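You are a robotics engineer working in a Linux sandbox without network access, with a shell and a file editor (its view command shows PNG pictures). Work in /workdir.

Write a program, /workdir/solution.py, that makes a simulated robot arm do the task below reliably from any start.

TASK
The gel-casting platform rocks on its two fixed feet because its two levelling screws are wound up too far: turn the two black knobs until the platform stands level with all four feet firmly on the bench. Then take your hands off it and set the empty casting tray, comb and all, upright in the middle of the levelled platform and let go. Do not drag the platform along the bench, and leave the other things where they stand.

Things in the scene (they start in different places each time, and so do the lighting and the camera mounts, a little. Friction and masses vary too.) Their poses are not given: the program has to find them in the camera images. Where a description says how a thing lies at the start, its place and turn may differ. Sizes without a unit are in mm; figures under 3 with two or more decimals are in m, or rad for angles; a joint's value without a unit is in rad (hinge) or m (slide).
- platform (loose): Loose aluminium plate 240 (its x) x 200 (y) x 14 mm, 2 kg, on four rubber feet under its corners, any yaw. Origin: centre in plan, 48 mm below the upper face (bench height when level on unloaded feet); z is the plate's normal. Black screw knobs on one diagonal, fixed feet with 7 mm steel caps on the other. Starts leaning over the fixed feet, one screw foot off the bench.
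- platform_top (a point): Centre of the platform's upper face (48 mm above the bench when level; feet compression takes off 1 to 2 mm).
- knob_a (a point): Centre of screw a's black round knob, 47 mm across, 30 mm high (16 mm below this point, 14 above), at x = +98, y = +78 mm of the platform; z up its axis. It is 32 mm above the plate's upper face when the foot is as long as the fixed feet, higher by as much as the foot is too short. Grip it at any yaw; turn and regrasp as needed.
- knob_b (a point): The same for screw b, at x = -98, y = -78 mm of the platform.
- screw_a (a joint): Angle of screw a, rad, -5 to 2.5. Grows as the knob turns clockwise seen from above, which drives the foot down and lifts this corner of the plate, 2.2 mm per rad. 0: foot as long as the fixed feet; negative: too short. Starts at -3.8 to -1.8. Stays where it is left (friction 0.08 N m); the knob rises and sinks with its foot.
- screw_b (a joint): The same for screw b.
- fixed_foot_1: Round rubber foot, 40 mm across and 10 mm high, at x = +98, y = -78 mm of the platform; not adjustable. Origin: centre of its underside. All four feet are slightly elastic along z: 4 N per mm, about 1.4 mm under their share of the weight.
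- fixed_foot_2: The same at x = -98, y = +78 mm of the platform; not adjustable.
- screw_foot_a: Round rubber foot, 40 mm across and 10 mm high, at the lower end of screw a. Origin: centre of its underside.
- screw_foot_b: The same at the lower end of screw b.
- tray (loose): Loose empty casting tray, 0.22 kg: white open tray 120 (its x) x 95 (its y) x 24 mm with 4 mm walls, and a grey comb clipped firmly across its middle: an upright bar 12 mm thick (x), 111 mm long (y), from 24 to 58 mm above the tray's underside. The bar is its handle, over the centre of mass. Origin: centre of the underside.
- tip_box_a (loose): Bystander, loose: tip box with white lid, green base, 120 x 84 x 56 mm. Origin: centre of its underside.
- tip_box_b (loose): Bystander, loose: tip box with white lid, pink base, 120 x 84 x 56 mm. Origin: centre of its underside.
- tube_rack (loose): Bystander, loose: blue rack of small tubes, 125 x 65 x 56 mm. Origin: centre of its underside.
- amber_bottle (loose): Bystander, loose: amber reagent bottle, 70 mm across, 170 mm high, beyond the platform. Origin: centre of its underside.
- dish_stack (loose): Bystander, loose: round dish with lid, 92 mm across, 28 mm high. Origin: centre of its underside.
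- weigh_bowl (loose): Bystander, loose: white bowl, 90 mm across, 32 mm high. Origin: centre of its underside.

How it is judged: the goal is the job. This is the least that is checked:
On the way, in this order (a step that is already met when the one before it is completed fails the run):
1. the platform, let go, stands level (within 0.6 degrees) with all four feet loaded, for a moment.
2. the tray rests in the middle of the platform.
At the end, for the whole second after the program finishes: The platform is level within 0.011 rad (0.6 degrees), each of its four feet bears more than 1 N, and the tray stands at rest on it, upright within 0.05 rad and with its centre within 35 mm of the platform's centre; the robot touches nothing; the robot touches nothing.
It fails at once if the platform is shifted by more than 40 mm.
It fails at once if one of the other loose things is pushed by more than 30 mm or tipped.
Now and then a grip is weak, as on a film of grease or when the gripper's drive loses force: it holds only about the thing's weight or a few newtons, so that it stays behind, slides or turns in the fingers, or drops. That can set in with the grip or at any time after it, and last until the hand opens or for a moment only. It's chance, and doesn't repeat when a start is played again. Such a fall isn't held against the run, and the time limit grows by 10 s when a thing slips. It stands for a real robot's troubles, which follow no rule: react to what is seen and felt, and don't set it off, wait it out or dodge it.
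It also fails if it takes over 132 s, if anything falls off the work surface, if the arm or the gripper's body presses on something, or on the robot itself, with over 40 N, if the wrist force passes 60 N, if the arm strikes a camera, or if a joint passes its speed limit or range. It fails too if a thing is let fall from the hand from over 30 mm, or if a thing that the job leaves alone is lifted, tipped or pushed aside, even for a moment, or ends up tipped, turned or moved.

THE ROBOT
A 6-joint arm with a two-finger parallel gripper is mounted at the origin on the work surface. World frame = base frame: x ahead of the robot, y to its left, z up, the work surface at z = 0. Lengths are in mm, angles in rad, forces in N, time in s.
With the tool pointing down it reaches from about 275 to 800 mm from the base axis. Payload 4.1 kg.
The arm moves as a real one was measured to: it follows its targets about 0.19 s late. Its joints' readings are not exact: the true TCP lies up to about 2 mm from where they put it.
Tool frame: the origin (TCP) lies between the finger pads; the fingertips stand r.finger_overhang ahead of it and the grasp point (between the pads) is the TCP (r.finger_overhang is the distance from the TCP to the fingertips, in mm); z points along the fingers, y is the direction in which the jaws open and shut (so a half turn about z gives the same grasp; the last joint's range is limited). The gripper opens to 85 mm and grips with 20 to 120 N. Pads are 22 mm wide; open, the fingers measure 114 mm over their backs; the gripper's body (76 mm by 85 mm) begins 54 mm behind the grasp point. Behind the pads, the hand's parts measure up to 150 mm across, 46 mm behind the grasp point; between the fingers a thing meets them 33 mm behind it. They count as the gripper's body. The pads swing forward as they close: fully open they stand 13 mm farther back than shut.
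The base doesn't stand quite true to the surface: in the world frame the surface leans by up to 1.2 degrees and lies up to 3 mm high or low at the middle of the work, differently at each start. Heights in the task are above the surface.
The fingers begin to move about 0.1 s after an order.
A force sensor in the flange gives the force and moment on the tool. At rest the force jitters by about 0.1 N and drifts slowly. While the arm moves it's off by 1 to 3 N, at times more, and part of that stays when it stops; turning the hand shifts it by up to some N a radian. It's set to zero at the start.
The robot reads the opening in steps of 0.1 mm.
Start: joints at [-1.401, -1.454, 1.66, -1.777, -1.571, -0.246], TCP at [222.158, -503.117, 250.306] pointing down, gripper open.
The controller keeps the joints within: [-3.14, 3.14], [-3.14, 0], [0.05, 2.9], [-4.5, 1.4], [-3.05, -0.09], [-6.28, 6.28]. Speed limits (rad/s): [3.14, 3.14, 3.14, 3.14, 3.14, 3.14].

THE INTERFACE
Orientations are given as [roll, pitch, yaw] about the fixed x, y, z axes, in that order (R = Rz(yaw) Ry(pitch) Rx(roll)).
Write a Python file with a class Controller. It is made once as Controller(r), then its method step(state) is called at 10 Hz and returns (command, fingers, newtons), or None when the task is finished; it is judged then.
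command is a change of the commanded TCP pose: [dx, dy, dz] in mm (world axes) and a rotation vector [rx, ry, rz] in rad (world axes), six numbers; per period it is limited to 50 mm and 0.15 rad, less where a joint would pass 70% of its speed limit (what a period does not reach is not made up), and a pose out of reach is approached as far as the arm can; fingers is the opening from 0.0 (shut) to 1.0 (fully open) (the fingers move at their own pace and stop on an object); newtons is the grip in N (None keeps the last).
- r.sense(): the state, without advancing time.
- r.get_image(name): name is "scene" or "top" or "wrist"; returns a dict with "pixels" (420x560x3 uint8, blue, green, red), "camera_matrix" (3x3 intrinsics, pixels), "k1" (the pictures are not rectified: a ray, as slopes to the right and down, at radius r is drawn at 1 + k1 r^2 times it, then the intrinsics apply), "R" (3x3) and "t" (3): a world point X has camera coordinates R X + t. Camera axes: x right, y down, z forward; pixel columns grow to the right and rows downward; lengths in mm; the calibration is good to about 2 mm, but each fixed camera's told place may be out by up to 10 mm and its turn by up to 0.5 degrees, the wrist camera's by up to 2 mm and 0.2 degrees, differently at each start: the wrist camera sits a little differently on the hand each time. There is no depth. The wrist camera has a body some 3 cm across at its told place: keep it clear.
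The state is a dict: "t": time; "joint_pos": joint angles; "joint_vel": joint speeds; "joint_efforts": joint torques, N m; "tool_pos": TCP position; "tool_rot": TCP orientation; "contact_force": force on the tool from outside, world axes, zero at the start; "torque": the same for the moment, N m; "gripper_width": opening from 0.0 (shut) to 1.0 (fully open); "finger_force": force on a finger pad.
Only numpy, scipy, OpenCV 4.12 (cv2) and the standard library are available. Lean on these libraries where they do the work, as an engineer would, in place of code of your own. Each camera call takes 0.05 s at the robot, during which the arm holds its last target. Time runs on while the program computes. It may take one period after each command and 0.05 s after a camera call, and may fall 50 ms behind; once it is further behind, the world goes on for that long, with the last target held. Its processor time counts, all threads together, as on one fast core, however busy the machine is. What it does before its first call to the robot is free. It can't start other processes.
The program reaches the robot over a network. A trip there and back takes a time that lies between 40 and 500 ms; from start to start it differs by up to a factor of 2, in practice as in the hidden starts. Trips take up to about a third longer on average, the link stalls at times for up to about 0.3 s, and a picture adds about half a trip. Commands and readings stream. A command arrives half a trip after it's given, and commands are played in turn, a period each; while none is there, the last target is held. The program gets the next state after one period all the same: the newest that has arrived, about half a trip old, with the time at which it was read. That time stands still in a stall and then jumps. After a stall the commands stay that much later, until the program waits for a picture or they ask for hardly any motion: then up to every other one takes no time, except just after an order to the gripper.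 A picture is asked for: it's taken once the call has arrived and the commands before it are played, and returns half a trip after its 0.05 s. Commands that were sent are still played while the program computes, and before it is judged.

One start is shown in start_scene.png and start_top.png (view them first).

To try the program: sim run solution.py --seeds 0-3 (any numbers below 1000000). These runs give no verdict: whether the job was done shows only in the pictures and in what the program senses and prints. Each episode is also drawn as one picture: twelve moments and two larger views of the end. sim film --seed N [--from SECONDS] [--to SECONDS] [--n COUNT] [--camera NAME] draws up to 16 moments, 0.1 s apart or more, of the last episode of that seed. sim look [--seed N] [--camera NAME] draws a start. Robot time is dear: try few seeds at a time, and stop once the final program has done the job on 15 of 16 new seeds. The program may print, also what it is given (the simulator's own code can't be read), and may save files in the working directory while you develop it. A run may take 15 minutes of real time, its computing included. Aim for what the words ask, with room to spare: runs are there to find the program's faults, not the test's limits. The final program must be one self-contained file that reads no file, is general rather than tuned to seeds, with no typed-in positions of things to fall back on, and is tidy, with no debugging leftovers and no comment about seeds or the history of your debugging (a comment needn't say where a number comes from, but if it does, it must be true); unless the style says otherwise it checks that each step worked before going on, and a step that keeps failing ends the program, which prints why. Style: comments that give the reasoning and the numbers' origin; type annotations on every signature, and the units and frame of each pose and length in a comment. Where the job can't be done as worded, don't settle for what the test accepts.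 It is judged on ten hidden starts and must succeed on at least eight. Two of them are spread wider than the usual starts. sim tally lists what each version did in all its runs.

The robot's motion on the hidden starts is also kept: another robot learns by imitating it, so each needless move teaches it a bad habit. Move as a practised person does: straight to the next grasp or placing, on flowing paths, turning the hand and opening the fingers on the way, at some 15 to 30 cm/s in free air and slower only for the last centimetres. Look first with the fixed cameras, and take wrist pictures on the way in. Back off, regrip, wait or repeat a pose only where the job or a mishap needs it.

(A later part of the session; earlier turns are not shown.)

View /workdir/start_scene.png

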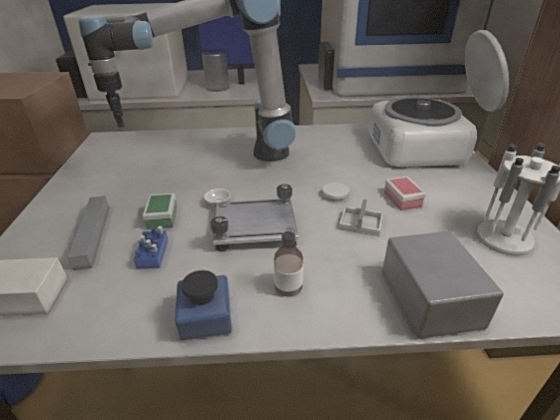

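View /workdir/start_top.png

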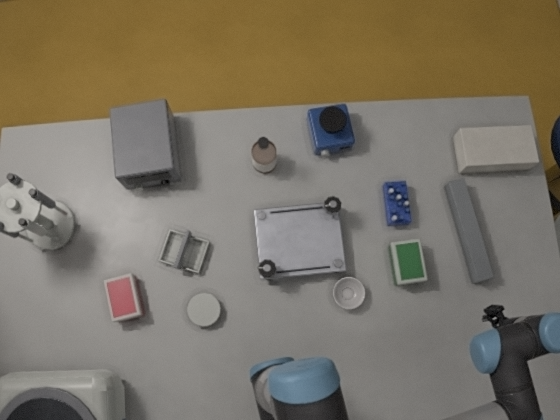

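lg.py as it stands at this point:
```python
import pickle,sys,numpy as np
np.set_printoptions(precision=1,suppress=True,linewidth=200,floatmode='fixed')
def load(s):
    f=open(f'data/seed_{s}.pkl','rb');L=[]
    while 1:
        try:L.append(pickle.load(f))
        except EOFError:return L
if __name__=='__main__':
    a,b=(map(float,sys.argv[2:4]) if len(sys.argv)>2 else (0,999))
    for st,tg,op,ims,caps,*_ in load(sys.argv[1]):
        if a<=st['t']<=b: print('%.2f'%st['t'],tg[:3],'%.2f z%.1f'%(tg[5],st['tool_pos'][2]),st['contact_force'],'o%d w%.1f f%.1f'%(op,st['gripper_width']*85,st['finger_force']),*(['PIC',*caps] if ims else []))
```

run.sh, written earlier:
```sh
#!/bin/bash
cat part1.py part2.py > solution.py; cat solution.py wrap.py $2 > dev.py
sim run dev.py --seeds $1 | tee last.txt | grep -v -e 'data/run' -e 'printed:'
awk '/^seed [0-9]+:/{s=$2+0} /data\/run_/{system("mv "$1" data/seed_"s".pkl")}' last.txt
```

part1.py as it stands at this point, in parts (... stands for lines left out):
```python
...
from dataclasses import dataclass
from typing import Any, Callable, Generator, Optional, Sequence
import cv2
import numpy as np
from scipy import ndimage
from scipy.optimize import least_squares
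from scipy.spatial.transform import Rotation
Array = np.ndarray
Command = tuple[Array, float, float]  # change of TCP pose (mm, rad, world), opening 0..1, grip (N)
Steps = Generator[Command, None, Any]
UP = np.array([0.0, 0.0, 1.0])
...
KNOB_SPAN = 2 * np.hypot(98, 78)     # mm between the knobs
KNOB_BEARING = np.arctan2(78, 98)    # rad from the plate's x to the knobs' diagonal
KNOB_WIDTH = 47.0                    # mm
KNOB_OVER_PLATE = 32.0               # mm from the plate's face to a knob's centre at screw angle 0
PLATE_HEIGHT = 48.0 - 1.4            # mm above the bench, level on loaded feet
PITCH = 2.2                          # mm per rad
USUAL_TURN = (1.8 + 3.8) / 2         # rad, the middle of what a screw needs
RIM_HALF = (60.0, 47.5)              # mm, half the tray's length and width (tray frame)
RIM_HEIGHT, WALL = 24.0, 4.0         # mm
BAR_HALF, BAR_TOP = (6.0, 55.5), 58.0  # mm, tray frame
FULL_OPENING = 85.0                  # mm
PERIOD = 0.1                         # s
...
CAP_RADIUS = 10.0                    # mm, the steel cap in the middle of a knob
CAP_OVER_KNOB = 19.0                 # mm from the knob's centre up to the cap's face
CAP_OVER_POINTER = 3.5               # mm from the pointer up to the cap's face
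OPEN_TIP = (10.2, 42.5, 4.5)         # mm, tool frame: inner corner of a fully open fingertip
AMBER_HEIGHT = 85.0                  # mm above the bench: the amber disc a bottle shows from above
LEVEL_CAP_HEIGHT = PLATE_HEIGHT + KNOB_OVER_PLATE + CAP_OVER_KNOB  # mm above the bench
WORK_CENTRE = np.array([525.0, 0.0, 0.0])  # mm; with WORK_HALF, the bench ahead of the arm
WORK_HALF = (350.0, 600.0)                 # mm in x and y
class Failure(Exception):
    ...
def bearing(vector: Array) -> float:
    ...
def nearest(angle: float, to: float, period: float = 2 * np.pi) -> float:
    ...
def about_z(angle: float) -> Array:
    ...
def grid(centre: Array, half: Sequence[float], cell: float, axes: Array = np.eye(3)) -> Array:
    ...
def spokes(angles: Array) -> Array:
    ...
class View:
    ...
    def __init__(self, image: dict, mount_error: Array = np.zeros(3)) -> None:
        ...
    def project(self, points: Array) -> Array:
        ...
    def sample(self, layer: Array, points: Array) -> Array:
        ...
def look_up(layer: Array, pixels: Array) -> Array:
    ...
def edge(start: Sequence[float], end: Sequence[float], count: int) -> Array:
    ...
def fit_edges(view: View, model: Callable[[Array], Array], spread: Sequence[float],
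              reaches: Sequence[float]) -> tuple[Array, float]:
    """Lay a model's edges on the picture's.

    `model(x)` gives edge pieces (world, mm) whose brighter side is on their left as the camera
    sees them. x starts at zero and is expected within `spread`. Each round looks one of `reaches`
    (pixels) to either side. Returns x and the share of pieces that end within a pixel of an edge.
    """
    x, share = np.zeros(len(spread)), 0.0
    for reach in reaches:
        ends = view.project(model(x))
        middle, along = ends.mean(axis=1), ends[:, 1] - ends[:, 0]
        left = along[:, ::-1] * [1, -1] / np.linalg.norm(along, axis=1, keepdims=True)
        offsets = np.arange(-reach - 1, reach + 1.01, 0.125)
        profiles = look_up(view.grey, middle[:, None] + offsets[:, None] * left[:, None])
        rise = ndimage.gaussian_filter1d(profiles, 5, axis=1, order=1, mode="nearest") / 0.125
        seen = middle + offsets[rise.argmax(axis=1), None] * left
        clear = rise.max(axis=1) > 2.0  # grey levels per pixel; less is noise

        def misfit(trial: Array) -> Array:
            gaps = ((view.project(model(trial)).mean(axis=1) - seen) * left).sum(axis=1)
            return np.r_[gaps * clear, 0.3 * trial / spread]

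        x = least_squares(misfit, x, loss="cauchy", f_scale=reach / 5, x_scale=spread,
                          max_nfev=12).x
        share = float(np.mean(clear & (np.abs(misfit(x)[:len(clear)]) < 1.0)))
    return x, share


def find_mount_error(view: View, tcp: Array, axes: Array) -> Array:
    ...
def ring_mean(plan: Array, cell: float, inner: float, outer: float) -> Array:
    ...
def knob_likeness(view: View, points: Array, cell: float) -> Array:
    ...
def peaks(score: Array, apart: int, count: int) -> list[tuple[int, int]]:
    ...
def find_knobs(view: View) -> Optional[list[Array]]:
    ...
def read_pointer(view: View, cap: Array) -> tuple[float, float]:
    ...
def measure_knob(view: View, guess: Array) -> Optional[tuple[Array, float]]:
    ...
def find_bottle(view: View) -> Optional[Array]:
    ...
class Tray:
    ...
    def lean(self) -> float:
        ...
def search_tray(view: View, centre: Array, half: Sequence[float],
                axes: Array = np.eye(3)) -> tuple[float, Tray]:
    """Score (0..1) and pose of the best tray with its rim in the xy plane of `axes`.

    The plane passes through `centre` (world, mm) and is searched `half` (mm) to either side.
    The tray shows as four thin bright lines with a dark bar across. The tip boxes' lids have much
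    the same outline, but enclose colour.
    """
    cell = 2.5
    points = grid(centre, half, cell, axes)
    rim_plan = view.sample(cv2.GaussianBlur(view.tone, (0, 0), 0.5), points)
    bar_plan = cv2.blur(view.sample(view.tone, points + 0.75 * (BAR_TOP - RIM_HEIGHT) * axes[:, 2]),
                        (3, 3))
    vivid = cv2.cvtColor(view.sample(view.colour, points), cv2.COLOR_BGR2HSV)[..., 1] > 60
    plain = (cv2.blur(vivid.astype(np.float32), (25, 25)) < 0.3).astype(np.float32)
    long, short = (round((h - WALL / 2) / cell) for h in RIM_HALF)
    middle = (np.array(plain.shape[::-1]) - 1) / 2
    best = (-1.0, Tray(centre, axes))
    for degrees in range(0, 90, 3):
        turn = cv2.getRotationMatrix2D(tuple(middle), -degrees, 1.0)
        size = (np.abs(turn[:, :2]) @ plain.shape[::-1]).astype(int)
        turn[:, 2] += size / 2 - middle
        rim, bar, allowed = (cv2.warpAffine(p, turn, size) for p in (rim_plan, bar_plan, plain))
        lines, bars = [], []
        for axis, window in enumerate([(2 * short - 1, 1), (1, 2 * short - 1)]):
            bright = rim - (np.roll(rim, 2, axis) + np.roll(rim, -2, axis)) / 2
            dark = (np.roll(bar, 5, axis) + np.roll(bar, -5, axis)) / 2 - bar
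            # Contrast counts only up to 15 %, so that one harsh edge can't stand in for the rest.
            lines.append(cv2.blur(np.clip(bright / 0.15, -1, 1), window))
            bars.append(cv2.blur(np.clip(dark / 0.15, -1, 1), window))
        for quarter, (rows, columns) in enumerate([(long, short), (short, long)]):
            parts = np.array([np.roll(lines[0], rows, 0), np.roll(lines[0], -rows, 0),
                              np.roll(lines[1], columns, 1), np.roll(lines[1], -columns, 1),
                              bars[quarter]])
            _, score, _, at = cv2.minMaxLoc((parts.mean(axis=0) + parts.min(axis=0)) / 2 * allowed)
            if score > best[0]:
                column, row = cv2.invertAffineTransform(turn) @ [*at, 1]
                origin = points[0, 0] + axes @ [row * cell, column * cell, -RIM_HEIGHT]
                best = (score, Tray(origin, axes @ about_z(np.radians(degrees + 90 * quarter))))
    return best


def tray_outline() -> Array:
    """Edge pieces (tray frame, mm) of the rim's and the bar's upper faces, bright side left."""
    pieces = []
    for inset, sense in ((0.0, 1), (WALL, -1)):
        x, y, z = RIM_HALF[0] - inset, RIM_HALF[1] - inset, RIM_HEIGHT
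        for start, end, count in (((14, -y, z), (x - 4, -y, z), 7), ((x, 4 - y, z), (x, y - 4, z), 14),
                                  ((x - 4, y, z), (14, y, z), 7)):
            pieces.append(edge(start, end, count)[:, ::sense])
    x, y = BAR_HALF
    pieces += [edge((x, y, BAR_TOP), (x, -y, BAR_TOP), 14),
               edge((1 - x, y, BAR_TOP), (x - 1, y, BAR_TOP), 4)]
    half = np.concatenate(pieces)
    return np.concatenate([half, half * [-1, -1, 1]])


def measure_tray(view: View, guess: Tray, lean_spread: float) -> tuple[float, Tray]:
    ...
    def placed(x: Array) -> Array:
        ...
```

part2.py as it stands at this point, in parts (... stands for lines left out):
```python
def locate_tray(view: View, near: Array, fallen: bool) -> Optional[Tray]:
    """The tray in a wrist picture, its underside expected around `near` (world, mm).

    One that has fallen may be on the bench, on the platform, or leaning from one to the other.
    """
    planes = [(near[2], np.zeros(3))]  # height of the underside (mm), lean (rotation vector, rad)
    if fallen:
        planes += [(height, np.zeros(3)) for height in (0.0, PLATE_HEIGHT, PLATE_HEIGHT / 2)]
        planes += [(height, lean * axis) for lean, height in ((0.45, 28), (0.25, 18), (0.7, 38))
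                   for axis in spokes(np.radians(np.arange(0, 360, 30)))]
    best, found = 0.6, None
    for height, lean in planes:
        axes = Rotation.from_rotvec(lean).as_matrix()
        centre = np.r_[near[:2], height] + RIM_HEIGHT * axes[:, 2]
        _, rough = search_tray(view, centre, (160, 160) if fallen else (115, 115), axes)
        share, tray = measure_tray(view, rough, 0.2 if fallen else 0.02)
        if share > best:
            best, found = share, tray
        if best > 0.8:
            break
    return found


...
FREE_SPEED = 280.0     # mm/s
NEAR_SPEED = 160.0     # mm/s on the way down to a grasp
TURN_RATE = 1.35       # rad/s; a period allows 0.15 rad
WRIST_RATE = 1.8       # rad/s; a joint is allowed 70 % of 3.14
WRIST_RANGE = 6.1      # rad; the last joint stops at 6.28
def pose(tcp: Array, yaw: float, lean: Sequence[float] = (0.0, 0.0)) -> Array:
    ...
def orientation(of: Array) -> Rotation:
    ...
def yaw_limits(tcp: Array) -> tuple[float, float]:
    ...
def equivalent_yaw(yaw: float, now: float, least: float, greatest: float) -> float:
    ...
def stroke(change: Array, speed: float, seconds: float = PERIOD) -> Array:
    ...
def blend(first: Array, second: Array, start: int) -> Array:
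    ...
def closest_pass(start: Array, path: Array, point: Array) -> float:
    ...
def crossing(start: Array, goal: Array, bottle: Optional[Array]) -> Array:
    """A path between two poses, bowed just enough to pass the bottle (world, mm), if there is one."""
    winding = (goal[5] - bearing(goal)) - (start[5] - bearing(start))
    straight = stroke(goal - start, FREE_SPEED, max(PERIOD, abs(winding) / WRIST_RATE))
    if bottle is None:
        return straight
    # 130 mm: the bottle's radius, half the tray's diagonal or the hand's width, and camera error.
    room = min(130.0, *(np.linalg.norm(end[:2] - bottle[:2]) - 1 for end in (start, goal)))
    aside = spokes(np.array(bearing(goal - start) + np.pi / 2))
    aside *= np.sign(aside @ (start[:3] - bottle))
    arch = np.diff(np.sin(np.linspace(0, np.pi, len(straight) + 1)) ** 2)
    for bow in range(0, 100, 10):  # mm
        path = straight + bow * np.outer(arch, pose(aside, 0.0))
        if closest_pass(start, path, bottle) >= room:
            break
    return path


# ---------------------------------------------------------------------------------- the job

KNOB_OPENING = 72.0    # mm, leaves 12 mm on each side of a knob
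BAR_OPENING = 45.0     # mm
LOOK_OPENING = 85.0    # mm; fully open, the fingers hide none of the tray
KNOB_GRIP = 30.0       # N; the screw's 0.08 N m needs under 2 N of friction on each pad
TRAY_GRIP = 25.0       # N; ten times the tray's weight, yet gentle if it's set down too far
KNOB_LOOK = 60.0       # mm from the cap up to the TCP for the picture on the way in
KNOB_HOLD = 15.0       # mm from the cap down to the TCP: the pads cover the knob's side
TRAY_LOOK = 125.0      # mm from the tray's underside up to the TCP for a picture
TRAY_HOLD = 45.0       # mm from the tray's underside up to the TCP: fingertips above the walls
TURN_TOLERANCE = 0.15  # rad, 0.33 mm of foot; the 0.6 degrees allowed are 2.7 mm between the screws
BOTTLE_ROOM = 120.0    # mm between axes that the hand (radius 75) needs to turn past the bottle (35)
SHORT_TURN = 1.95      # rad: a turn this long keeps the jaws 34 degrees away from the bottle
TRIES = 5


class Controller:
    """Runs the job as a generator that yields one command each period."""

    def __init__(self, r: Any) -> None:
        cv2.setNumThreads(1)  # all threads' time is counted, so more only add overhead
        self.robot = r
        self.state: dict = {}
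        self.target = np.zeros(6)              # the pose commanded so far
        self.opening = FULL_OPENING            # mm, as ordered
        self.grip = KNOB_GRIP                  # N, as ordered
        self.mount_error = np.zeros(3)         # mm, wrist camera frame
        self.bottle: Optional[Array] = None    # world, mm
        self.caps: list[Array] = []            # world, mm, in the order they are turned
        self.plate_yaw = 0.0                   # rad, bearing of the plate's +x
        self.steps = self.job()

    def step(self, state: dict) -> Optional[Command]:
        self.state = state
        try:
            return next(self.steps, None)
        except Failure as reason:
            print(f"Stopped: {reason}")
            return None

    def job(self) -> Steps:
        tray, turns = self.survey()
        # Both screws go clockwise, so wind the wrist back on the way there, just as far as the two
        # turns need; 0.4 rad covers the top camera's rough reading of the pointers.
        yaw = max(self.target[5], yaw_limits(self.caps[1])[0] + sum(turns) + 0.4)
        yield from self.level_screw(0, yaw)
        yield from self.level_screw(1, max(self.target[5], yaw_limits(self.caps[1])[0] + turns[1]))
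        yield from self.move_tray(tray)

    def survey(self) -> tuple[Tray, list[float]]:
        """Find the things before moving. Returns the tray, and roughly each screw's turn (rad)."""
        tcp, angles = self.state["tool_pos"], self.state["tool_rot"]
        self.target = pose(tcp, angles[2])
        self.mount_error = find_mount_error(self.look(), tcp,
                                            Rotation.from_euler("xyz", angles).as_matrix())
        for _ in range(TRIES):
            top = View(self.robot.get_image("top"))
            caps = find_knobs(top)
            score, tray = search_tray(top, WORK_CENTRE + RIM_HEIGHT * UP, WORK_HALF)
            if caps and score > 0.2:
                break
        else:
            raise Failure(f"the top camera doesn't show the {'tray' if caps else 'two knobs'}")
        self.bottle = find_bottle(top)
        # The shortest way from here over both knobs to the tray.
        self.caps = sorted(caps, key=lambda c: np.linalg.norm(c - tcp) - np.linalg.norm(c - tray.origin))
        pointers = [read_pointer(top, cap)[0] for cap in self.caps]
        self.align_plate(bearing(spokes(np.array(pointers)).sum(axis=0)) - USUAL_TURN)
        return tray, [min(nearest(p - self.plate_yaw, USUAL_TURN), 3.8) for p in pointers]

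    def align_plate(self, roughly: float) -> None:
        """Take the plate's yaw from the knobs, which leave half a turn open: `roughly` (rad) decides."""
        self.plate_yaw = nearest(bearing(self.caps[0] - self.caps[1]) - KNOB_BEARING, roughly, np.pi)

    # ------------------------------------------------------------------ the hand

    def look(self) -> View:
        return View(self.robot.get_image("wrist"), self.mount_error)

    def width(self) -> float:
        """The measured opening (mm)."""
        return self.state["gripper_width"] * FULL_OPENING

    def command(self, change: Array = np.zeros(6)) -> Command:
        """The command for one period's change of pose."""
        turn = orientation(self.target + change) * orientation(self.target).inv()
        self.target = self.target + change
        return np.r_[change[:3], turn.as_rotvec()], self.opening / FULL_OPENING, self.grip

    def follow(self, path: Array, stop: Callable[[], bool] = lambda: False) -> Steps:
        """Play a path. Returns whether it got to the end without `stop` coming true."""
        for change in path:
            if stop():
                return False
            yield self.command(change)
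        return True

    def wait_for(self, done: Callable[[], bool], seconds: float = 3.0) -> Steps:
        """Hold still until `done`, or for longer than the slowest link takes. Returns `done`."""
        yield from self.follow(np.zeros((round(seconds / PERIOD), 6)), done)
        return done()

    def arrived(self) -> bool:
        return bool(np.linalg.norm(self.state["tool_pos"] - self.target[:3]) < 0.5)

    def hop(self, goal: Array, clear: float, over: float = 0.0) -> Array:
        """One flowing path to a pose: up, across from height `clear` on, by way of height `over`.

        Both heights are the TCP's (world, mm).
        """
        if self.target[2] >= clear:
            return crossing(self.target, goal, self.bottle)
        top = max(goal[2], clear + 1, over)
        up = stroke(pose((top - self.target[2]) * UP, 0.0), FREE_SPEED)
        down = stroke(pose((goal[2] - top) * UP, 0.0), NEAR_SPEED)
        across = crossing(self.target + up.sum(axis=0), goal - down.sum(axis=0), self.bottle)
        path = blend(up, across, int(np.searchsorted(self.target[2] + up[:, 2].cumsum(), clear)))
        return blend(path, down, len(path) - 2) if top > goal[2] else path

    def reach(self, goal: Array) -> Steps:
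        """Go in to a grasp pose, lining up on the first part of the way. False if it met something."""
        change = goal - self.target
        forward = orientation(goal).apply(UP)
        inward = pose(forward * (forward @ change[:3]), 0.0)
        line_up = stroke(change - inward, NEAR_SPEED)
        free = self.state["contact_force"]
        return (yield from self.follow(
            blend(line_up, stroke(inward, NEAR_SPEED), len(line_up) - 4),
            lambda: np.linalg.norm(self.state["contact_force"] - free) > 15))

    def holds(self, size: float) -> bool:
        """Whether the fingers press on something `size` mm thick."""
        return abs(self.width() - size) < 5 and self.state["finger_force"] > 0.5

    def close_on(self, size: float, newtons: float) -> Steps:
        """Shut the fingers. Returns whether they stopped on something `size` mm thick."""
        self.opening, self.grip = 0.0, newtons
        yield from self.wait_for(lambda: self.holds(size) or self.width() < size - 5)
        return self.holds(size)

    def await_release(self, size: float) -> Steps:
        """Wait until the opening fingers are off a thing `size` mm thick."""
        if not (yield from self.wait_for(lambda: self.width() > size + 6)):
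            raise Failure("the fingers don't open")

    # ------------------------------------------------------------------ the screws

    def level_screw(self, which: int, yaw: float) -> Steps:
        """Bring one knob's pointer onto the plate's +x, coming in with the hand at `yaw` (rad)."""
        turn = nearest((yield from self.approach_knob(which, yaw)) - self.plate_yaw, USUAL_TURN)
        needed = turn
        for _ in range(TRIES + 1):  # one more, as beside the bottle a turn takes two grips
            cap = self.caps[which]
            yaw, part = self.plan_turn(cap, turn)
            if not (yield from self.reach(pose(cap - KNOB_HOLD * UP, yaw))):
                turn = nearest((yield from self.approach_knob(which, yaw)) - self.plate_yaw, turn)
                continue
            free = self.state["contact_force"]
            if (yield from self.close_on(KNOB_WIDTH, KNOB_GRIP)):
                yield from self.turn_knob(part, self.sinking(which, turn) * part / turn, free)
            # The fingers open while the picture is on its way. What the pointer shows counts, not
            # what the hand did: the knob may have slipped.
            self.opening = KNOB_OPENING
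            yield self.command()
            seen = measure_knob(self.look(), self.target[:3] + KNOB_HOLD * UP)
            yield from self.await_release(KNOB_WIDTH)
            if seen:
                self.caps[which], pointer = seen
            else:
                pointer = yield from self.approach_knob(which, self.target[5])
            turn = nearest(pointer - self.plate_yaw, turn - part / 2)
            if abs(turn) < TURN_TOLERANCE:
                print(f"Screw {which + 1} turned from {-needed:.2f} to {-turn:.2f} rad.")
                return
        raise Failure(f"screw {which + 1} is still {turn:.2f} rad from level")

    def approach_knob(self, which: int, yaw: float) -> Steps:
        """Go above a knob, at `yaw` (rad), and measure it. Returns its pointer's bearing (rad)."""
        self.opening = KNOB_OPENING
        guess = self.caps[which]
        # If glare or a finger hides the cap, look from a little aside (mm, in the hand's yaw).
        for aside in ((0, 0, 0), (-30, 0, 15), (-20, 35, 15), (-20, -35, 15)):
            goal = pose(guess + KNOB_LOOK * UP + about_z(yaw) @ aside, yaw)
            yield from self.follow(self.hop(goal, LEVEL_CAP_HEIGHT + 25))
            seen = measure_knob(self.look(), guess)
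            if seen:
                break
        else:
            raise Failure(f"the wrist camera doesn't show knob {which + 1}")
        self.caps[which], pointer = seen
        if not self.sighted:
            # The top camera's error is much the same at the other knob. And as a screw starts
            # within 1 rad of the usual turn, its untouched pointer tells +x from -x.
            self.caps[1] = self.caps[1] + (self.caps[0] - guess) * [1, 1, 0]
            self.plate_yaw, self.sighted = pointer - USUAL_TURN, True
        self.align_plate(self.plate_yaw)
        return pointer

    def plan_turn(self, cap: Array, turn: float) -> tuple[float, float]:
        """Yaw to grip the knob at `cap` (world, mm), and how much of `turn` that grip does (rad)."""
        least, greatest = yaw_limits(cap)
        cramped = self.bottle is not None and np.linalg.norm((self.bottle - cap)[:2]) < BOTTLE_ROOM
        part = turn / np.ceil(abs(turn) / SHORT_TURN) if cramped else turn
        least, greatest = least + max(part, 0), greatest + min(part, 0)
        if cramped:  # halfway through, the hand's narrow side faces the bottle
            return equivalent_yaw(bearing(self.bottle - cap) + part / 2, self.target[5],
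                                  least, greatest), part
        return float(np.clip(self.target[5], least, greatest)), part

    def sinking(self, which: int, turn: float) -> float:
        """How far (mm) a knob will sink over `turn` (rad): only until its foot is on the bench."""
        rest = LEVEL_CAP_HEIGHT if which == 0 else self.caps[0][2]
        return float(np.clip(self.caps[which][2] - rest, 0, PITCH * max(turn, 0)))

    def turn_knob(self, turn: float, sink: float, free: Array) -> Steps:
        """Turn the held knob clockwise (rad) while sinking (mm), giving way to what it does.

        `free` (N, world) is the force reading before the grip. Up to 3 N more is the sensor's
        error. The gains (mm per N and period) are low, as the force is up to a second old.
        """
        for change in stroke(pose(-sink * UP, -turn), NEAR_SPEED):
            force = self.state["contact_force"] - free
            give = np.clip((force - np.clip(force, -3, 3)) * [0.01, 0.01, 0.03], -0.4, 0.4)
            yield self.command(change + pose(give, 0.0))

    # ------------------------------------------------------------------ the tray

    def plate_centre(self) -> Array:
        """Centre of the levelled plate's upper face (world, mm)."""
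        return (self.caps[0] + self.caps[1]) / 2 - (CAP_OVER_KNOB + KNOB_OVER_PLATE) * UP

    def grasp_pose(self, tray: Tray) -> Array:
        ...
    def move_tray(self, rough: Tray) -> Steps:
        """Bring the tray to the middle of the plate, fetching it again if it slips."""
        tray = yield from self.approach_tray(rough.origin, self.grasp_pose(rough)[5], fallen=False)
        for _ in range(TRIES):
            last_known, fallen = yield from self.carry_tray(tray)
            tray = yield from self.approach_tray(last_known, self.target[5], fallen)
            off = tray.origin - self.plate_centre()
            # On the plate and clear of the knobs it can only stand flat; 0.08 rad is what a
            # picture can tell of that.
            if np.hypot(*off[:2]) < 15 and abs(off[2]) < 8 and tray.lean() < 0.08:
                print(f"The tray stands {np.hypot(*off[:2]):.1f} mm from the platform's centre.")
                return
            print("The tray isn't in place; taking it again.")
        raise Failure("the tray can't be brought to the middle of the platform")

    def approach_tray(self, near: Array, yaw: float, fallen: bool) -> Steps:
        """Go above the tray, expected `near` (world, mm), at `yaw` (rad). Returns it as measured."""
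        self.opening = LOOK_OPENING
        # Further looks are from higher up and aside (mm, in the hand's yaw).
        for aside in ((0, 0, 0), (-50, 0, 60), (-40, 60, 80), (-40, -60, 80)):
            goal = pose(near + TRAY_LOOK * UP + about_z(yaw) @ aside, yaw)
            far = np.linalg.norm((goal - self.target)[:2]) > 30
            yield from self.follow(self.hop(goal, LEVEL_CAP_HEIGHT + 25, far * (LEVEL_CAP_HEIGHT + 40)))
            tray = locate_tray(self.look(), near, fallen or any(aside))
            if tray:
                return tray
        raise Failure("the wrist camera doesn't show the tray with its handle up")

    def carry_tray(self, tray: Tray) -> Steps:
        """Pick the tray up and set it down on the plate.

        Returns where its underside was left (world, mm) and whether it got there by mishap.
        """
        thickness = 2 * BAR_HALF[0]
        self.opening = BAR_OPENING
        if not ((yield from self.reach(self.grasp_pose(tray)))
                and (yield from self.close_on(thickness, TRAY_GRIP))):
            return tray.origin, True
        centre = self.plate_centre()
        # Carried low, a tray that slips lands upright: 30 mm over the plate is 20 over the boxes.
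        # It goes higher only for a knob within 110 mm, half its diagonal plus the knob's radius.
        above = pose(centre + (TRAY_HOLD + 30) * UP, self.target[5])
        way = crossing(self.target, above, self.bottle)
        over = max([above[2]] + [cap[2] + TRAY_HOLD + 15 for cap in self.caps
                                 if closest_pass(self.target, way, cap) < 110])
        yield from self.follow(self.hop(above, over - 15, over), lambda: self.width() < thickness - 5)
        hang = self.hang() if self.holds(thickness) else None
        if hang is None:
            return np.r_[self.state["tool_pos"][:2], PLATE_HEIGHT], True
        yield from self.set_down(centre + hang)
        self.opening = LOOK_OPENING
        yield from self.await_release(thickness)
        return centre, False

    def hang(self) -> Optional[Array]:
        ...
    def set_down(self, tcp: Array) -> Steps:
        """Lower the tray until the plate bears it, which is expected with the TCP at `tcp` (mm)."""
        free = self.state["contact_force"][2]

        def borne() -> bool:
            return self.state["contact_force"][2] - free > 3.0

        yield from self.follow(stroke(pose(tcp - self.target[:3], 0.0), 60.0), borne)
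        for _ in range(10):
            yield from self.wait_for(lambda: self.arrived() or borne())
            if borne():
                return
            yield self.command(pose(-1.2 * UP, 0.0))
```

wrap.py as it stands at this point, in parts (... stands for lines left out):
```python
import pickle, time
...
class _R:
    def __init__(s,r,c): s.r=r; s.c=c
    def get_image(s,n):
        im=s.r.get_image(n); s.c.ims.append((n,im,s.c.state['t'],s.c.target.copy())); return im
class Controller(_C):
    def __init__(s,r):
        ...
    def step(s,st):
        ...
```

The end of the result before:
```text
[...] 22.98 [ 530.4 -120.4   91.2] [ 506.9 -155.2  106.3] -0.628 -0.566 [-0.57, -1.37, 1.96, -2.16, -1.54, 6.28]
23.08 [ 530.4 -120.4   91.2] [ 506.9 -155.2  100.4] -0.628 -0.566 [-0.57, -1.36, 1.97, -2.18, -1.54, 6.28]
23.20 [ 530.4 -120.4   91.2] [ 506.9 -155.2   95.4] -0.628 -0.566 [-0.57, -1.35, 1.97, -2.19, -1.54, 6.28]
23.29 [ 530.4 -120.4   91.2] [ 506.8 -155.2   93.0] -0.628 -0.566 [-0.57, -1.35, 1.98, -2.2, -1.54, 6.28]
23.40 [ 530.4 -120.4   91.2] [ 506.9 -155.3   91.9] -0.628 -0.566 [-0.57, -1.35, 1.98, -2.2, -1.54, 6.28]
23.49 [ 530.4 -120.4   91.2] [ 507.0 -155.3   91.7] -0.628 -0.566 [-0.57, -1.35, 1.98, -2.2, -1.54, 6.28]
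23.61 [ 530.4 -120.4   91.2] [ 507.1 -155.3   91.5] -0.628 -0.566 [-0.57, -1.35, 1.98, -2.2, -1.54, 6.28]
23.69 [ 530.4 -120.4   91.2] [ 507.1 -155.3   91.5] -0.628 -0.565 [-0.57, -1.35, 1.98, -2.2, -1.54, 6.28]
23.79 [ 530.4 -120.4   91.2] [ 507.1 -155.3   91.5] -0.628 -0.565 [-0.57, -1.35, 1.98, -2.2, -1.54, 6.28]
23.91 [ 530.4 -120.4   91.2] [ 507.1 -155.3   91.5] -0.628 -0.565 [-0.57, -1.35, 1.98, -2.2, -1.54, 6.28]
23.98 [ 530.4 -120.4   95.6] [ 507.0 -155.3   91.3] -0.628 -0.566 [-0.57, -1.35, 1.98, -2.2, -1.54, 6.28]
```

```bash
cd /workdir; cat > ed.py <<'E'
def edit(f,*pairs):
    s=open(f).read()
    for p in pairs:
        if len(p)==2:
            assert s.count(p[0])==1,(s.count(p[0]),p[0]); s=s.replace(*p)
        else:
            a=s.index(p[0]); b=s.index(p[1],a) if p[1] else len(s); s=s[:a]+p[2]+s[b:]
    open(f,'w').write(s)
E
python3 - <<'E'
from ed import edit
edit('part1.py',
('''axes: Array = np.eye(3)) -> tuple[float, Tray]:
    """Score (0..1) and pose of the best tray with its rim in the xy plane of `axes`.''',
'''axes: Array = np.eye(3)) -> tuple[float, list[Tray]]:
    """Best score (0..1), and the likeliest poses, of a tray with its rim in the xy plane of `axes`.'''),
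("    best = (-1.0, Tray(centre, axes))\n","    best = None\n"),
("            _, score, _, at =","def tray_outline",'''            score = (parts.mean(axis=0) + parts.min(axis=0)) / 2 * allowed
            if best is None or score.max() > best[0]:
                best = (float(score.max()), score, turn, np.radians(degrees + 90 * quarter))
    highest, score, turn, yaw = best
    cells = [cv2.invertAffineTransform(turn) @ [column, row, 1] for row, column in peaks(score, 5, 3)]
    return highest, [Tray(points[0, 0] + axes @ [row * cell, column * cell, -RIM_HEIGHT],
                          axes @ about_z(yaw)) for column, row in cells]


'''),
('''        seen = middle +''','''        if reach == reaches[-1]:
            rise = np.abs(rise)  # this close, an edge that glare has reversed is still the right one
        seen = middle +'''),
)
edit('part2.py',
("        _, rough = search_tray(view, centre","    return found",'''        for rough in search_tray(view, centre, (160, 160) if fallen else (115, 115), axes)[1]:
            share, tray = measure_tray(view, rough, 0.2 if fallen else 0.02)
            if share > 0.8:
                return tray
            if share > best:
                best, found = share, tray
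'''),
("        self.steps = self.job()","        self.sighted = False                   # whether the wrist camera has seen a knob yet\n        self.steps = self.job()"),
("        self.bottle: Optional","        self.tcp_in_camera = np.zeros(3)       # mm, wrist camera frame\n        self.bottle: Optional"),
("        self.mount_error = find_mount_error(","        for _ in range(TRIES):\n            top",'''        wrist = View(self.robot.get_image("wrist"))
        self.mount_error = find_mount_error(wrist, tcp, Rotation.from_euler("xyz", angles).as_matrix())
        self.tcp_in_camera = wrist.R @ tcp + wrist.t + self.mount_error
'''),
("    def look(self)","    def width",'''    def look(self) -> Steps:
        """Returns a wrist picture from the end of the last path, having checked that it got there."""
        view = View(self.robot.get_image("wrist"), self.mount_error)
        self.state = self.robot.sense()
        if not (yield from self.wait_for(lambda: self.arrived(4.0))):
            # What the arm doesn't reach isn't made up, so count on from where it really is.
            first, *_, last = self.state["joint_pos"]
            upright = pose(self.state["tool_pos"], first - last)
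            lean = (Rotation.from_euler("xyz", self.state["tool_rot"]) * orientation(upright).inv())
            self.target = upright + np.r_[0, 0, 0, lean.as_rotvec()]
        return view

'''),
("    def arrived(self)","    def hop",'''    def arrived(self, within: float) -> bool:
        """Whether the TCP reads `within` (mm) of its target."""
        return bool(np.linalg.norm(self.state["tool_pos"] - self.target[:3]) < within)

'''),
('''        if self.target[2] >= clear:''','''        goal = pose(goal[:3], np.clip(goal[5], *yaw_limits(goal)), goal[3:5])
        if self.target[2] >= clear:'''),
('''        free = self.state["contact_force"]
        return (yield''','''        free = self.state["contact_force"][2]
        return (yield'''),
('''lambda: np.linalg.norm(self.state["contact_force"] - free) > 15))''','''lambda: self.state["contact_force"][2] - free > 12))'''),
('''        self.opening, self.grip = 0.0, newtons''','''        yield self.command()  # the arm lags 0.19 s, the fingers only 0.1 s
        self.opening, self.grip = 0.0, newtons'''),
('''            free = self.state["contact_force"]
''','''            free = self.state["contact_force"][2]
'''),
("self.turn_knob(part, self.sinking(which, turn) * part / turn, free)","self.turn_knob(which, part, free)"),
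("measure_knob(self.look(), self.target","measure_knob((yield from self.look()), self.target"),
("measure_knob(self.look(), guess","measure_knob((yield from self.look()), guess"),
("locate_tray(self.look(),","locate_tray((yield from self.look()),"),
("    def sinking(","    # ------------------------------------------------------------------ the tray",'''    def turn_knob(self, which: int, turn: float, free: float) -> Steps:
        """Turn the held knob clockwise (rad), moving with it so as not to drag the platform.

        `free` (N) is the upward force reading before the grip.
        """
        cap = self.caps[which]
        # The knob sinks only as far as its foot is off the bench. The rest of the screw's travel
        # tips the plate about the fixed feet, 122 mm away, and so swings the knob, 80 mm up, inward.
        standing = LEVEL_CAP_HEIGHT if which == 0 else self.caps[0][2]
        sink = np.clip(cap[2] - standing, 0, PITCH * max(turn, 0))
        inward = about_z(np.pi / 2 - 2 * KNOB_BEARING) @ (self.caps[1 - which] - cap) / KNOB_SPAN
        swing = (PITCH * turn - sink) * 80 / 122 * inward * [1, 1, 0]
        for change in stroke(pose(swing - sink * UP, -turn), NEAR_SPEED):
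            # The bench's height is known only to some mm, so give way to force beyond the sensor's
            # 3 N of error, slowly, as the reading is up to a second old. Sideways, the reading
            # shifts too much with the hand's yaw to be of use.
            force = self.state["contact_force"][2] - free
            give = np.clip(0.03 * (force - np.clip(force, -3, 3)), -0.4, 0.4)  # mm
            yield self.command(change + pose(give * UP, 0.0))

'''),
("        hang = self.hang() if",None,'''        if self.holds(thickness):
            yield from self.set_down(*self.landing((yield from self.look())))
        if not self.holds(thickness):
            return np.r_[self.state["tool_pos"][:2], PLATE_HEIGHT], True
        self.opening = FULL_OPENING
        yield from self.await_release(thickness)
        return centre, False

    def landing(self, view: View) -> tuple[Array, float]:
        """The pose that stands the held tray on the plate, and how much lower (mm) that may be.

        The tray may have slid or turned between the fingers, so it's measured in a wrist picture.
        """
        tcp = view.R.T @ (self.tcp_in_camera - view.t)
        axes = about_z(self.target[5] + np.pi / 2)
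        share, tray = max((measure_tray(view, Tray(tcp - (TRAY_HOLD + slid) * UP, axes), 0.1)
                           for slid in (0, 10, 20, 28)), key=lambda fit: fit[0])
        if share < 0.3:  # the hand hides half of the outline
            return self.target, self.target[2] - self.plate_centre()[2] - TRAY_HOLD + 6
        righting = Rotation.align_vectors(UP, tray.axes[:, 2] if tray.lean() > 0.08 else UP)[0]
        return pose(self.plate_centre() + righting.apply(tcp - tray.origin), self.target[5],
                    righting.as_rotvec()[:2]), 10.0

    def set_down(self, landing: Array, leeway: float) -> Steps:
        """Lower the tray to a pose, then feel on for up to `leeway` (mm) until the plate bears it."""
        free = self.state["contact_force"][2]

        def over() -> bool:
            # 3 N is more than the tray's weight (2.2 N) coming off the hand.
            return self.state["contact_force"][2] - free > 3.0 or not self.holds(2 * BAR_HALF[0])

        yield from self.follow(stroke(landing - self.target, 80.0),
                               lambda: self.state["contact_force"][2] - free > 8.0)
        # The feet give 16 N per mm and the force is known late, so each small step is waited for.
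        for _ in np.arange(0, leeway, FEEL_STEP):
            yield from self.wait_for(lambda: self.arrived(0.8), 1.5)
            if over():
                return
            yield self.command(pose(-FEEL_STEP * UP, 0.0))
        raise Failure("the platform doesn't take the tray's weight where it was seen")
'''),
("LOOK_OPENING = 85.0    # mm; fully open, the fingers hide none of the tray\n",""),
("self.opening = LOOK_OPENING","self.opening = FULL_OPENING  # so that the fingers hide none of it"),
("TRIES = 5","FEEL_STEP = 1.2        # mm\nTRIES = 5"),
)
E
./run.sh 0-2
```

```text
seed 0: stopped at 1.27 s: the program stopped with an error, or used up its computing time (1.27 s)
  peaks (forces smoothed over 0.04 s; joint_speed as a share of its limit): {'wrist_N': 0.02, 'joint_speed': 0.0}
    Traceback (most recent call last):
      File "/workdir/dev.py", line 778, in step
        c=super().step(st)
      File "/workdir/dev.py", line 460, in step
        return next(self.steps, None)
      File "/workdir/dev.py", line 466, in job
        tray, turns = self.survey()
                      ~~~~~~~~~~~^^
      File "/workdir/dev.py", line 491, in survey
        self.caps = sorted(caps, key=lambda c: np.linalg.norm(c - tcp) - np.linalg.norm(c - tray.origin))
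                    ~~~~~~^^^^^^^^^^^^^^^^^^^^^^^^^^^^^^^^^^^^^^^^^^^^^^^^^^^^^^^^^^^^^^^^^^^^^^^^^^^^^^^
      File "/workdir/dev.py", line 491, in <lambda>
        self.caps = sorted(caps, key=lambda c: np.linalg.norm(c - tcp) - np.linalg.norm(c - tray.origin))
                                                                                            ^^^^^^^^^^^
    AttributeError: 'list' object has no attribute 'origin'
seed 1: stopped at 1.10 s: the program stopped with an error, or used up its computing time (1.1 s)
  peaks (forces smoothed over 0.04 s; joint_speed as a share of its limit): {'wrist_N': 0.02, 'joint_speed': 0.0}
    Traceback (most recent call last):
      File "/workdir/dev.py", line 778, in step
        c=super().step(st)
      File "/workdir/dev.py", line 460, in step
        return next(self.steps, None)
      File "/workdir/dev.py", line 466, in job
        tray, turns = self.survey()
                      ~~~~~~~~~~~^^
      File "/workdir/dev.py", line 491, in survey
        self.caps = sorted(caps, key=lambda c: np.linalg.norm(c - tcp) - np.linalg.norm(c - tray.origin))
                    ~~~~~~^^^^^^^^^^^^^^^^^^^^^^^^^^^^^^^^^^^^^^^^^^^^^^^^^^^^^^^^^^^^^^^^^^^^^^^^^^^^^^^
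      File "/workdir/dev.py", line 491, in <lambda>
        self.caps = sorted(caps, key=lambda c: np.linalg.norm(c - tcp) - np.linalg.norm(c - tray.origin))
                                                                                            ^^^^^^^^^^^
    AttributeError: 'list' object has no attribute 'origin'
seed 2: stopped at 1.28 s: the program stopped with an error, or used up its computing time (1.28 s)
  peaks (forces smoothed over 0.04 s; joint_speed as a share of its limit): {'wrist_N': 0.01, 'joint_speed': 0.0}
    Traceback (most recent call last):
      File "/workdir/dev.py", line 778, in step
        c=super().step(st)
      File "/workdir/dev.py", line 460, in step
        return next(self.steps, None)
      File "/workdir/dev.py", line 466, in job
        tray, turns = self.survey()
                      ~~~~~~~~~~~^^
      File "/workdir/dev.py", line 491, in survey
        self.caps = sorted(caps, key=lambda c: np.linalg.norm(c - tcp) - np.linalg.norm(c - tray.origin))
                    ~~~~~~^^^^^^^^^^^^^^^^^^^^^^^^^^^^^^^^^^^^^^^^^^^^^^^^^^^^^^^^^^^^^^^^^^^^^^^^^^^^^^^
      File "/workdir/dev.py", line 491, in <lambda>
        self.caps = sorted(caps, key=lambda c: np.linalg.norm(c - tcp) - np.linalg.norm(c - tray.origin))
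                                                                                            ^^^^^^^^^^^
    AttributeError: 'list' object has no attribute 'origin'
3 run
```

```bash
cd /workdir; python3 - <<'E'
from ed import edit
edit('part2.py',("score, tray = search_tray(top","score, (tray, *_) = search_tray(top"),
('''        raise Failure("the platform doesn't take the tray's weight where it was seen")\n''','''        # Still no force: the tray is down and a weak grip is sliding along its bar. The picture after
        # letting go checks that.\n'''))
E
./run.sh 0-2
```

```text
seed 0: stopped at 4.12 s: the program stopped with an error, or used up its computing time (4.12 s, 0.37 s of it while the program computed)
  peaks (forces smoothed over 0.04 s; joint_speed as a share of its limit): {'wrist_N': 0.97, 'joint_speed': 0.19}
    Traceback (most recent call last):
      File "/workdir/dev.py", line 779, in step
        c=super().step(st)
      File "/workdir/dev.py", line 460, in step
        return next(self.steps, None)
      File "/workdir/dev.py", line 470, in job
        yield from self.level_screw(0, yaw)
      File "/workdir/dev.py", line 587, in level_screw
        turn = nearest((yield from self.approach_knob(which, yaw)) - self.plate_yaw, USUAL_TURN)
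                        ^^^^^^^^^^^^^^^^^^^^^^^^^^^^^^^^^^^^^^^^^
      File "/workdir/dev.py", line 622, in approach_knob
        seen = measure_knob((yield from self.look()), guess)
                             ^^^^^^^^^^^^^^^^^^^^^^
      File "/workdir/dev.py", line 505, in look
        self.state = self.robot.sense()
                     ^^^^^^^^^^^^^^^^
    AttributeError: '_R' object has no attribute 'sense'
seed 1: stopped at 4.74 s: the program stopped with an error, or used up its computing time (4.74 s, 0.35 s of it while the program computed)
  peaks (forces smoothed over 0.04 s; joint_speed as a share of its limit): {'wrist_N': 0.95, 'joint_speed': 0.18}
    Traceback (most recent call last):
      File "/workdir/dev.py", line 779, in step
        c=super().step(st)
      File "/workdir/dev.py", line 460, in step
        return next(self.steps, None)
      File "/workdir/dev.py", line 470, in job
        yield from self.level_screw(0, yaw)
      File "/workdir/dev.py", line 587, in level_screw
        turn = nearest((yield from self.approach_knob(which, yaw)) - self.plate_yaw, USUAL_TURN)
                        ^^^^^^^^^^^^^^^^^^^^^^^^^^^^^^^^^^^^^^^^^
      File "/workdir/dev.py", line 622, in approach_knob
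        seen = measure_knob((yield from self.look()), guess)
                             ^^^^^^^^^^^^^^^^^^^^^^
      File "/workdir/dev.py", line 505, in look
        self.state = self.robot.sense()
                     ^^^^^^^^^^^^^^^^
    AttributeError: '_R' object has no attribute 'sense'
seed 2: stopped at 4.40 s: the program stopped with an error, or used up its computing time (4.4 s, 0.33 s of it while the program computed)
  peaks (forces smoothed over 0.04 s; joint_speed as a share of its limit): {'wrist_N': 0.97, 'joint_speed': 0.16}
    Traceback (most recent call last):
      File "/workdir/dev.py", line 779, in step
        c=super().step(st)
      File "/workdir/dev.py", line 460, in step
        return next(self.steps, None)
      File "/workdir/dev.py", line 470, in job
        yield from self.level_screw(0, yaw)
      File "/workdir/dev.py", line 587, in level_screw
        turn = nearest((yield from self.approach_knob(which, yaw)) - self.plate_yaw, USUAL_TURN)
                        ^^^^^^^^^^^^^^^^^^^^^^^^^^^^^^^^^^^^^^^^^
      File "/workdir/dev.py", line 622, in approach_knob
        seen = measure_knob((yield from self.look()), guess)
                             ^^^^^^^^^^^^^^^^^^^^^^
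      File "/workdir/dev.py", line 505, in look
        self.state = self.robot.sense()
                     ^^^^^^^^^^^^^^^^
    AttributeError: '_R' object has no attribute 'sense'
seed 0 drawn, picture: /workdir/pics/film_18_0.png
seed 1 drawn, picture: /workdir/pics/film_18_1.png
seed 2 drawn, picture: /workdir/pics/film_18_2.png
3 run
```

```bash
cd /workdir; grep -q "def sense" wrap.py || sed -i 's/^    def get_image(s,n):/    def sense(s): return s.r.sense()\n&/' wrap.py; ./run.sh 0 && python3 lg.py 0 19 40
```

```text
seed 0: ran (32.01 s, 0.44 s of it while the program computed)
  peaks (forces smoothed over 0.04 s; joint_speed as a share of its limit): {'wrist_N': 22.53, 'joint_speed': 0.42}
    Screw 1 turned from -2.85 to -0.04 rad.
    Screw 2 turned from -2.02 to -0.07 rad.
    The tray stands 2.9 mm from the platform's centre.
seed 0 drawn, picture: /workdir/pics/film_19_0.png
1 run
19.06 [ 552.1 -397.4   41.8] -6.91 z50.8 [-4.6 -0.7 -0.1] o0 w45.0 f0.0
19.16 [ 552.1 -397.4   41.8] -6.91 z45.5 [-5.2 -0.0  0.1] o0 w45.0 f0.0
19.25 [ 552.1 -397.4   41.8] -6.91 z43.3 [-5.0  0.4  0.2] o0 w45.0 f0.0
19.34 [ 552.1 -397.4   41.8] -6.91 z42.4 [-5.0  0.1 -0.5] o0 w33.0 f0.0
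19.46 [ 552.1 -397.4   41.8] -6.91 z42.0 [-5.0  0.1  0.0] o0 w15.6 f0.0
19.56 [ 552.1 -397.4   46.2] -6.91 z42.1 [-5.0 -0.1  2.6] o0 w11.6 f28.2
19.65 [ 552.1 -397.4   59.5] -6.91 z42.1 [-5.4  0.0  2.7] o0 w11.6 f28.2
19.75 [ 552.1 -397.4   81.7] -6.91 z42.1 [-5.5 -0.0  2.6] o0 w11.6 f28.2
19.86 [ 552.1 -397.4  103.8] -6.91 z42.1 [-5.2  0.2  3.3] o0 w11.6 f28.2
19.96 [ 551.8 -392.8  117.1] -6.91 z42.1 [-5.4  0.3  3.1] o0 w11.6 f28.2
20.06 [ 550.7 -379.0  121.5] -6.89 z42.3 [-3.9  0.0 -1.9] o0 w11.6 f27.7
20.13 [ 548.8 -355.9  121.5] -6.86 z43.4 [-4.5 -0.0 -3.1] o0 w11.6 f27.6
20.24 [ 546.6 -328.2  121.5] -6.83 z50.3 [-5.2 -0.5 -4.3] o0 w11.6 f27.6
20.35 [ 544.4 -300.5  121.5] -6.79 z65.4 [-5.3 -0.5 -3.8] o0 w11.6 f27.6
20.45 [ 542.3 -272.8  121.5] -6.76 z84.3 [-5.1  0.2 -2.8] o0 w11.6 f27.6
20.54 [ 540.1 -245.1  121.5] -6.72 z100.2 [-4.5 -1.0 -1.3] o0 w11.6 f27.6
20.65 [ 537.9 -217.4  121.5] -6.69 z112.7 [-4.0 -2.3 -2.2] o0 w11.6 f27.6
20.76 [ 535.7 -189.7  121.5] -6.66 z118.4 [-5.8 -1.9 -3.4] o0 w11.6 f27.6
20.86 [ 533.5 -162.0  121.5] -6.62 z120.3 [-4.8 -2.1 -1.9] o0 w11.6 f27.6
20.94 [ 531.7 -139.0  121.5] -6.59 z121.0 [-6.2 -2.6 -2.5] o0 w11.6 f27.6
21.05 [ 530.6 -125.1  121.5] -6.58 z121.4 [-6.8 -1.3 -2.3] o0 w11.6 f27.6
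21.12 [ 530.2 -120.5  121.5] -6.57 z121.5 [-4.9 -0.3 -1.7] o0 w11.6 f27.6
21.23 [ 530.3 -120.4  120.3] -6.57 z121.5 [-4.0 -2.2 -2.6] o0 w11.6 f27.6 PIC [ 411.0 -158.5   97.0] [649.4 -82.5  98.0]
22.15 [ 530.4 -120.0  116.8] -6.57 z121.3 [-7.6 -1.7 -2.4] o0 w11.6 f27.6
22.24 [ 530.7 -119.4  110.8] -6.57 z121.3 [-7.3 -1.7 -2.4] o0 w11.6 f27.6
22.35 [ 530.9 -118.8  104.9] -6.57 z121.3 [-7.3 -1.4 -2.4] o0 w11.6 f27.6
22.46 [ 531.1 -118.4  101.4] -6.57 z121.3 [-7.1 -1.5 -2.4] o0 w11.6 f27.6
22.56 [ 531.1 -118.3  100.2] -6.57 z121.2 [-7.1 -2.2 -2.2] o0 w11.6 f27.6
22.62 [ 531.1 -118.3  100.2] -6.57 z120.8 [-7.5 -2.0 -1.9] o0 w11.6 f27.6
22.73 [ 531.1 -118.3  100.2] -6.57 z118.8 [-7.4 -2.2 -2.2] o0 w11.6 f27.6
22.85 [ 531.1 -118.3  100.2] -6.57 z114.0 [-6.7 -1.0 -2.0] o0 w11.6 f27.6
22.93 [ 531.1 -118.3  100.2] -6.57 z109.9 [-7.7 -0.5 -2.0] o0 w11.6 f27.6
23.04 [ 531.1 -118.3  100.2] -6.57 z105.1 [-7.3 -2.2 -1.8] o0 w11.6 f27.6
23.16 [ 531.1 -118.3  100.2] -6.57 z101.9 [-7.6 -1.5 -2.1] o0 w11.6 f27.6
23.24 [ 531.1 -118.3   99.0] -6.57 z100.8 [-7.7 -1.7 -1.8] o0 w11.6 f27.6
23.34 [ 531.1 -118.3   99.0] -6.57 z100.3 [-7.2 -1.4 -2.2] o0 w11.6 f27.6
23.45 [ 531.1 -118.3   99.0] -6.57 z100.1 [-7.6 -1.4 -2.0] o0 w11.6 f27.6
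23.55 [ 531.1 -118.3   99.0] -6.57 z100.0 [-7.4 -1.3 -1.7] o0 w11.6 f27.6
23.64 [ 531.1 -118.3   99.0] -6.57 z100.0 [-7.4 -1.6 -1.8] o0 w11.6 f27.6
23.73 [ 531.1 -118.3   99.0] -6.57 z100.0 [-7.5 -1.5 -1.8] o0 w11.6 f27.6
23.86 [ 531.1 -118.3   97.8] -6.57 z99.4 [-7.3 -1.6 -2.3] o0 w11.6 f27.6
23.96 [ 531.1 -118.3   97.8] -6.57 z99.0 [-6.7 -1.1 -2.3] o0 w11.6 f27.6
24.02 [ 531.1 -118.3   97.8] -6.57 z98.9 [-7.6 -1.2 -2.6] o0 w11.6 f27.6
24.06 [ 531.1 -118.3   97.8] -6.57 z98.9 [-7.3 -1.5 -2.6] o0 w11.6 f27.6
24.06 [ 531.1 -118.3   97.8] -6.57 z98.9 [-7.3 -1.5 -2.6] o0 w11.6 f27.6
24.36 [ 531.1 -118.3   97.8] -6.57 z98.7 [-7.2 -1.4 -2.4] o0 w11.6 f27.6
24.42 [ 531.1 -118.3   96.6] -6.57 z98.5 [-7.2 -1.6 -2.0] o0 w11.6 f27.6
24.54 [ 531.1 -118.3   96.6] -6.57 z97.9 [-7.4 -1.4 -2.2] o0 w11.6 f27.6
24.63 [ 531.1 -118.3   96.6] -6.57 z97.7 [-7.5 -1.2 -2.5] o0 w11.6 f27.6
24.75 [ 531.1 -118.3   96.6] -6.57 z97.6 [-7.7 -1.3 -2.1] o0 w11.6 f27.6
24.86 [ 531.1 -118.3   96.6] -6.57 z97.6 [-7.1 -1.1 -2.1] o0 w11.6 f27.6
24.96 [ 531.1 -118.3   96.6] -6.57 z97.6 [-7.9 -1.1 -2.1] o0 w11.6 f27.6
25.06 [ 531.1 -118.3   95.4] -6.57 z97.2 [-7.3 -1.5 -1.9] o0 w11.6 f27.6
25.14 [ 531.1 -118.3   95.4] -6.57 z96.8 [-7.4 -1.6 -2.1] o0 w11.6 f27.6
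25.24 [ 531.1 -118.3   95.4] -6.57 z96.5 [-7.4 -1.5 -2.0] o0 w11.6 f27.6
25.35 [ 531.1 -118.3   95.4] -6.57 z96.4 [-7.8 -1.4 -2.3] o0 w11.6 f27.6
25.44 [ 531.1 -118.3   95.4] -6.57 z96.4 [-7.5 -1.2 -2.3] o0 w11.6 f27.6
25.55 [ 531.1 -118.3   95.4] -6.57 z96.4 [-7.5 -1.7 -2.2] o0 w11.6 f27.6
25.65 [ 531.1 -118.3   94.2] -6.57 z96.1 [-7.2 -1.4 -2.1] o0 w11.6 f27.6
25.75 [ 531.1 -118.3   94.2] -6.57 z95.6 [-7.5 -1.5 -1.5] o0 w11.6 f27.6
25.85 [ 531.1 -118.3   94.2] -6.57 z95.3 [-7.4 -1.5 -1.7] o0 w11.6 f27.6
25.93 [ 531.1 -118.3   94.2] -6.57 z95.3 [-7.1 -1.8 -1.5] o0 w11.6 f27.6
26.04 [ 531.1 -118.3   94.2] -6.57 z95.2 [-7.4 -1.6 -1.3] o0 w11.6 f27.6
26.16 [ 531.1 -118.3   94.2] -6.57 z95.2 [-7.4 -1.7 -1.9] o0 w11.6 f27.6
26.24 [ 531.1 -118.3   93.0] -6.57 z94.9 [-7.8 -1.6 -1.4] o0 w11.6 f27.6
26.35 [ 531.1 -118.3   93.0] -6.57 z94.4 [-7.2 -1.6 -1.9] o0 w11.6 f27.6
26.45 [ 531.1 -118.3   93.0] -6.57 z94.1 [-7.6 -1.7 -2.0] o0 w11.6 f27.6
26.54 [ 531.1 -118.3   93.0] -6.57 z94.0 [-7.4 -1.4 -1.7] o0 w11.6 f27.6
26.64 [ 531.1 -118.3   93.0] -6.57 z94.0 [-7.4 -1.9 -2.1] o0 w11.6 f27.6
26.76 [ 531.1 -118.3   93.0] -6.57 z94.0 [-7.6 -2.0 -2.1] o0 w11.6 f27.6
26.82 [ 531.1 -118.3   93.0] -6.57 z93.8 [-7.5 -2.0 -1.7] o0 w11.6 f27.6
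26.92 [ 531.1 -118.3   91.8] -6.57 z93.3 [-7.6 -1.9 -2.1] o0 w11.6 f27.6
26.92 [ 531.1 -118.3   91.8] -6.57 z93.3 [-7.6 -1.9 -2.1] o0 w11.6 f27.6
27.13 [ 531.1 -118.3   91.8] -6.57 z92.9 [-7.4 -1.9 -2.1] o0 w11.6 f27.6
27.25 [ 531.1 -118.3   91.8] -6.57 z92.8 [-7.1 -1.9 -2.3] o0 w11.6 f27.6
27.36 [ 531.1 -118.3   91.8] -6.57 z92.8 [-7.5 -1.7 -2.1] o0 w11.6 f27.6
27.43 [ 531.1 -118.3   91.8] -6.57 z92.8 [-7.2 -1.5 -2.1] o0 w11.6 f27.6
27.56 [ 531.1 -118.3   91.8] -6.57 z92.6 [-7.3 -1.9 -2.1] o0 w11.6 f27.6
27.66 [ 531.1 -118.3   90.6] -6.57 z92.1 [-7.3 -1.3 -2.1] o0 w11.6 f27.6
27.75 [ 531.1 -118.3   90.6] -6.57 z91.8 [-7.8 -1.7 -1.2] o0 w11.6 f27.7
27.86 [ 531.1 -118.3   90.6] -6.57 z91.7 [-7.8 -1.8 -0.9] o0 w11.6 f27.7
27.94 [ 531.1 -118.3   90.6] -6.57 z91.7 [-7.9 -1.9 -0.7] o0 w11.6 f27.8
28.05 [ 531.1 -118.3   90.6] -6.57 z91.7 [-8.2 -1.7 -0.4] o0 w11.6 f27.8
28.12 [ 531.1 -118.3   90.6] -6.57 z91.7 [-7.7 -1.3 -0.9] o0 w11.6 f27.8
28.24 [ 531.1 -118.3   90.6] -6.57 z91.6 [-8.3 -1.8  0.1] o0 w11.6 f27.9
28.34 [ 531.1 -118.3   90.6] -6.57 z91.2 [-8.8 -1.4  3.3] o85 w11.6 f28.2
28.42 [ 531.1 -118.3   90.6] -6.57 z91.1 [-9.3 -1.4  4.8] o85 w11.6 f28.4
28.42 [ 531.1 -118.3   90.6] -6.57 z91.1 [-9.3 -1.4  4.8] o85 w11.6 f28.4
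28.42 [ 531.1 -118.3   90.6] -6.57 z91.1 [-9.3 -1.4  4.8] o85 w11.6 f28.4
28.75 [ 531.1 -118.3   90.6] -6.57 z90.9 [-9.3 -1.6  5.2] o85 w11.6 f28.6
28.85 [ 531.1 -118.3   90.6] -6.57 z90.9 [-8.7 -1.5  5.5] o85 w11.6 f28.6
28.92 [ 531.1 -118.3   90.6] -6.57 z90.9 [-9.2 -1.9  5.4] o85 w11.6 f28.6
29.05 [ 531.1 -118.3   95.1] -6.57 z90.7 [-7.6 -1.3  0.2] o85 w22.3 f0.0
29.13 [ 531.1 -118.3  108.6] -6.57 z90.6 [-7.4 -1.8  0.4] o85 w34.7 f0.0
29.23 [ 531.0 -118.7  131.0] -6.57 z90.6 [-7.6 -2.0 -0.1] o85 w48.4 f0.0
29.35 [ 530.7 -119.4  153.5] -6.57 z90.6 [-6.9 -1.5  0.6] o85 w66.6 f0.0
29.46 [ 530.4 -120.1  167.0] -6.57 z90.6 [-7.4 -1.3  0.1] o85 w81.0 f0.0
29.54 [ 530.2 -120.5  171.5] -6.57 z90.6 [-7.3 -1.4  0.2] o85 w84.9 f0.0
29.62 [ 530.2 -120.5  171.5] -6.57 z90.6 [-7.1 -1.4 -0.2] o85 w84.9 f0.0 PIC [ 411.0 -158.5   97.0] [649.4 -82.5  98.0]
```

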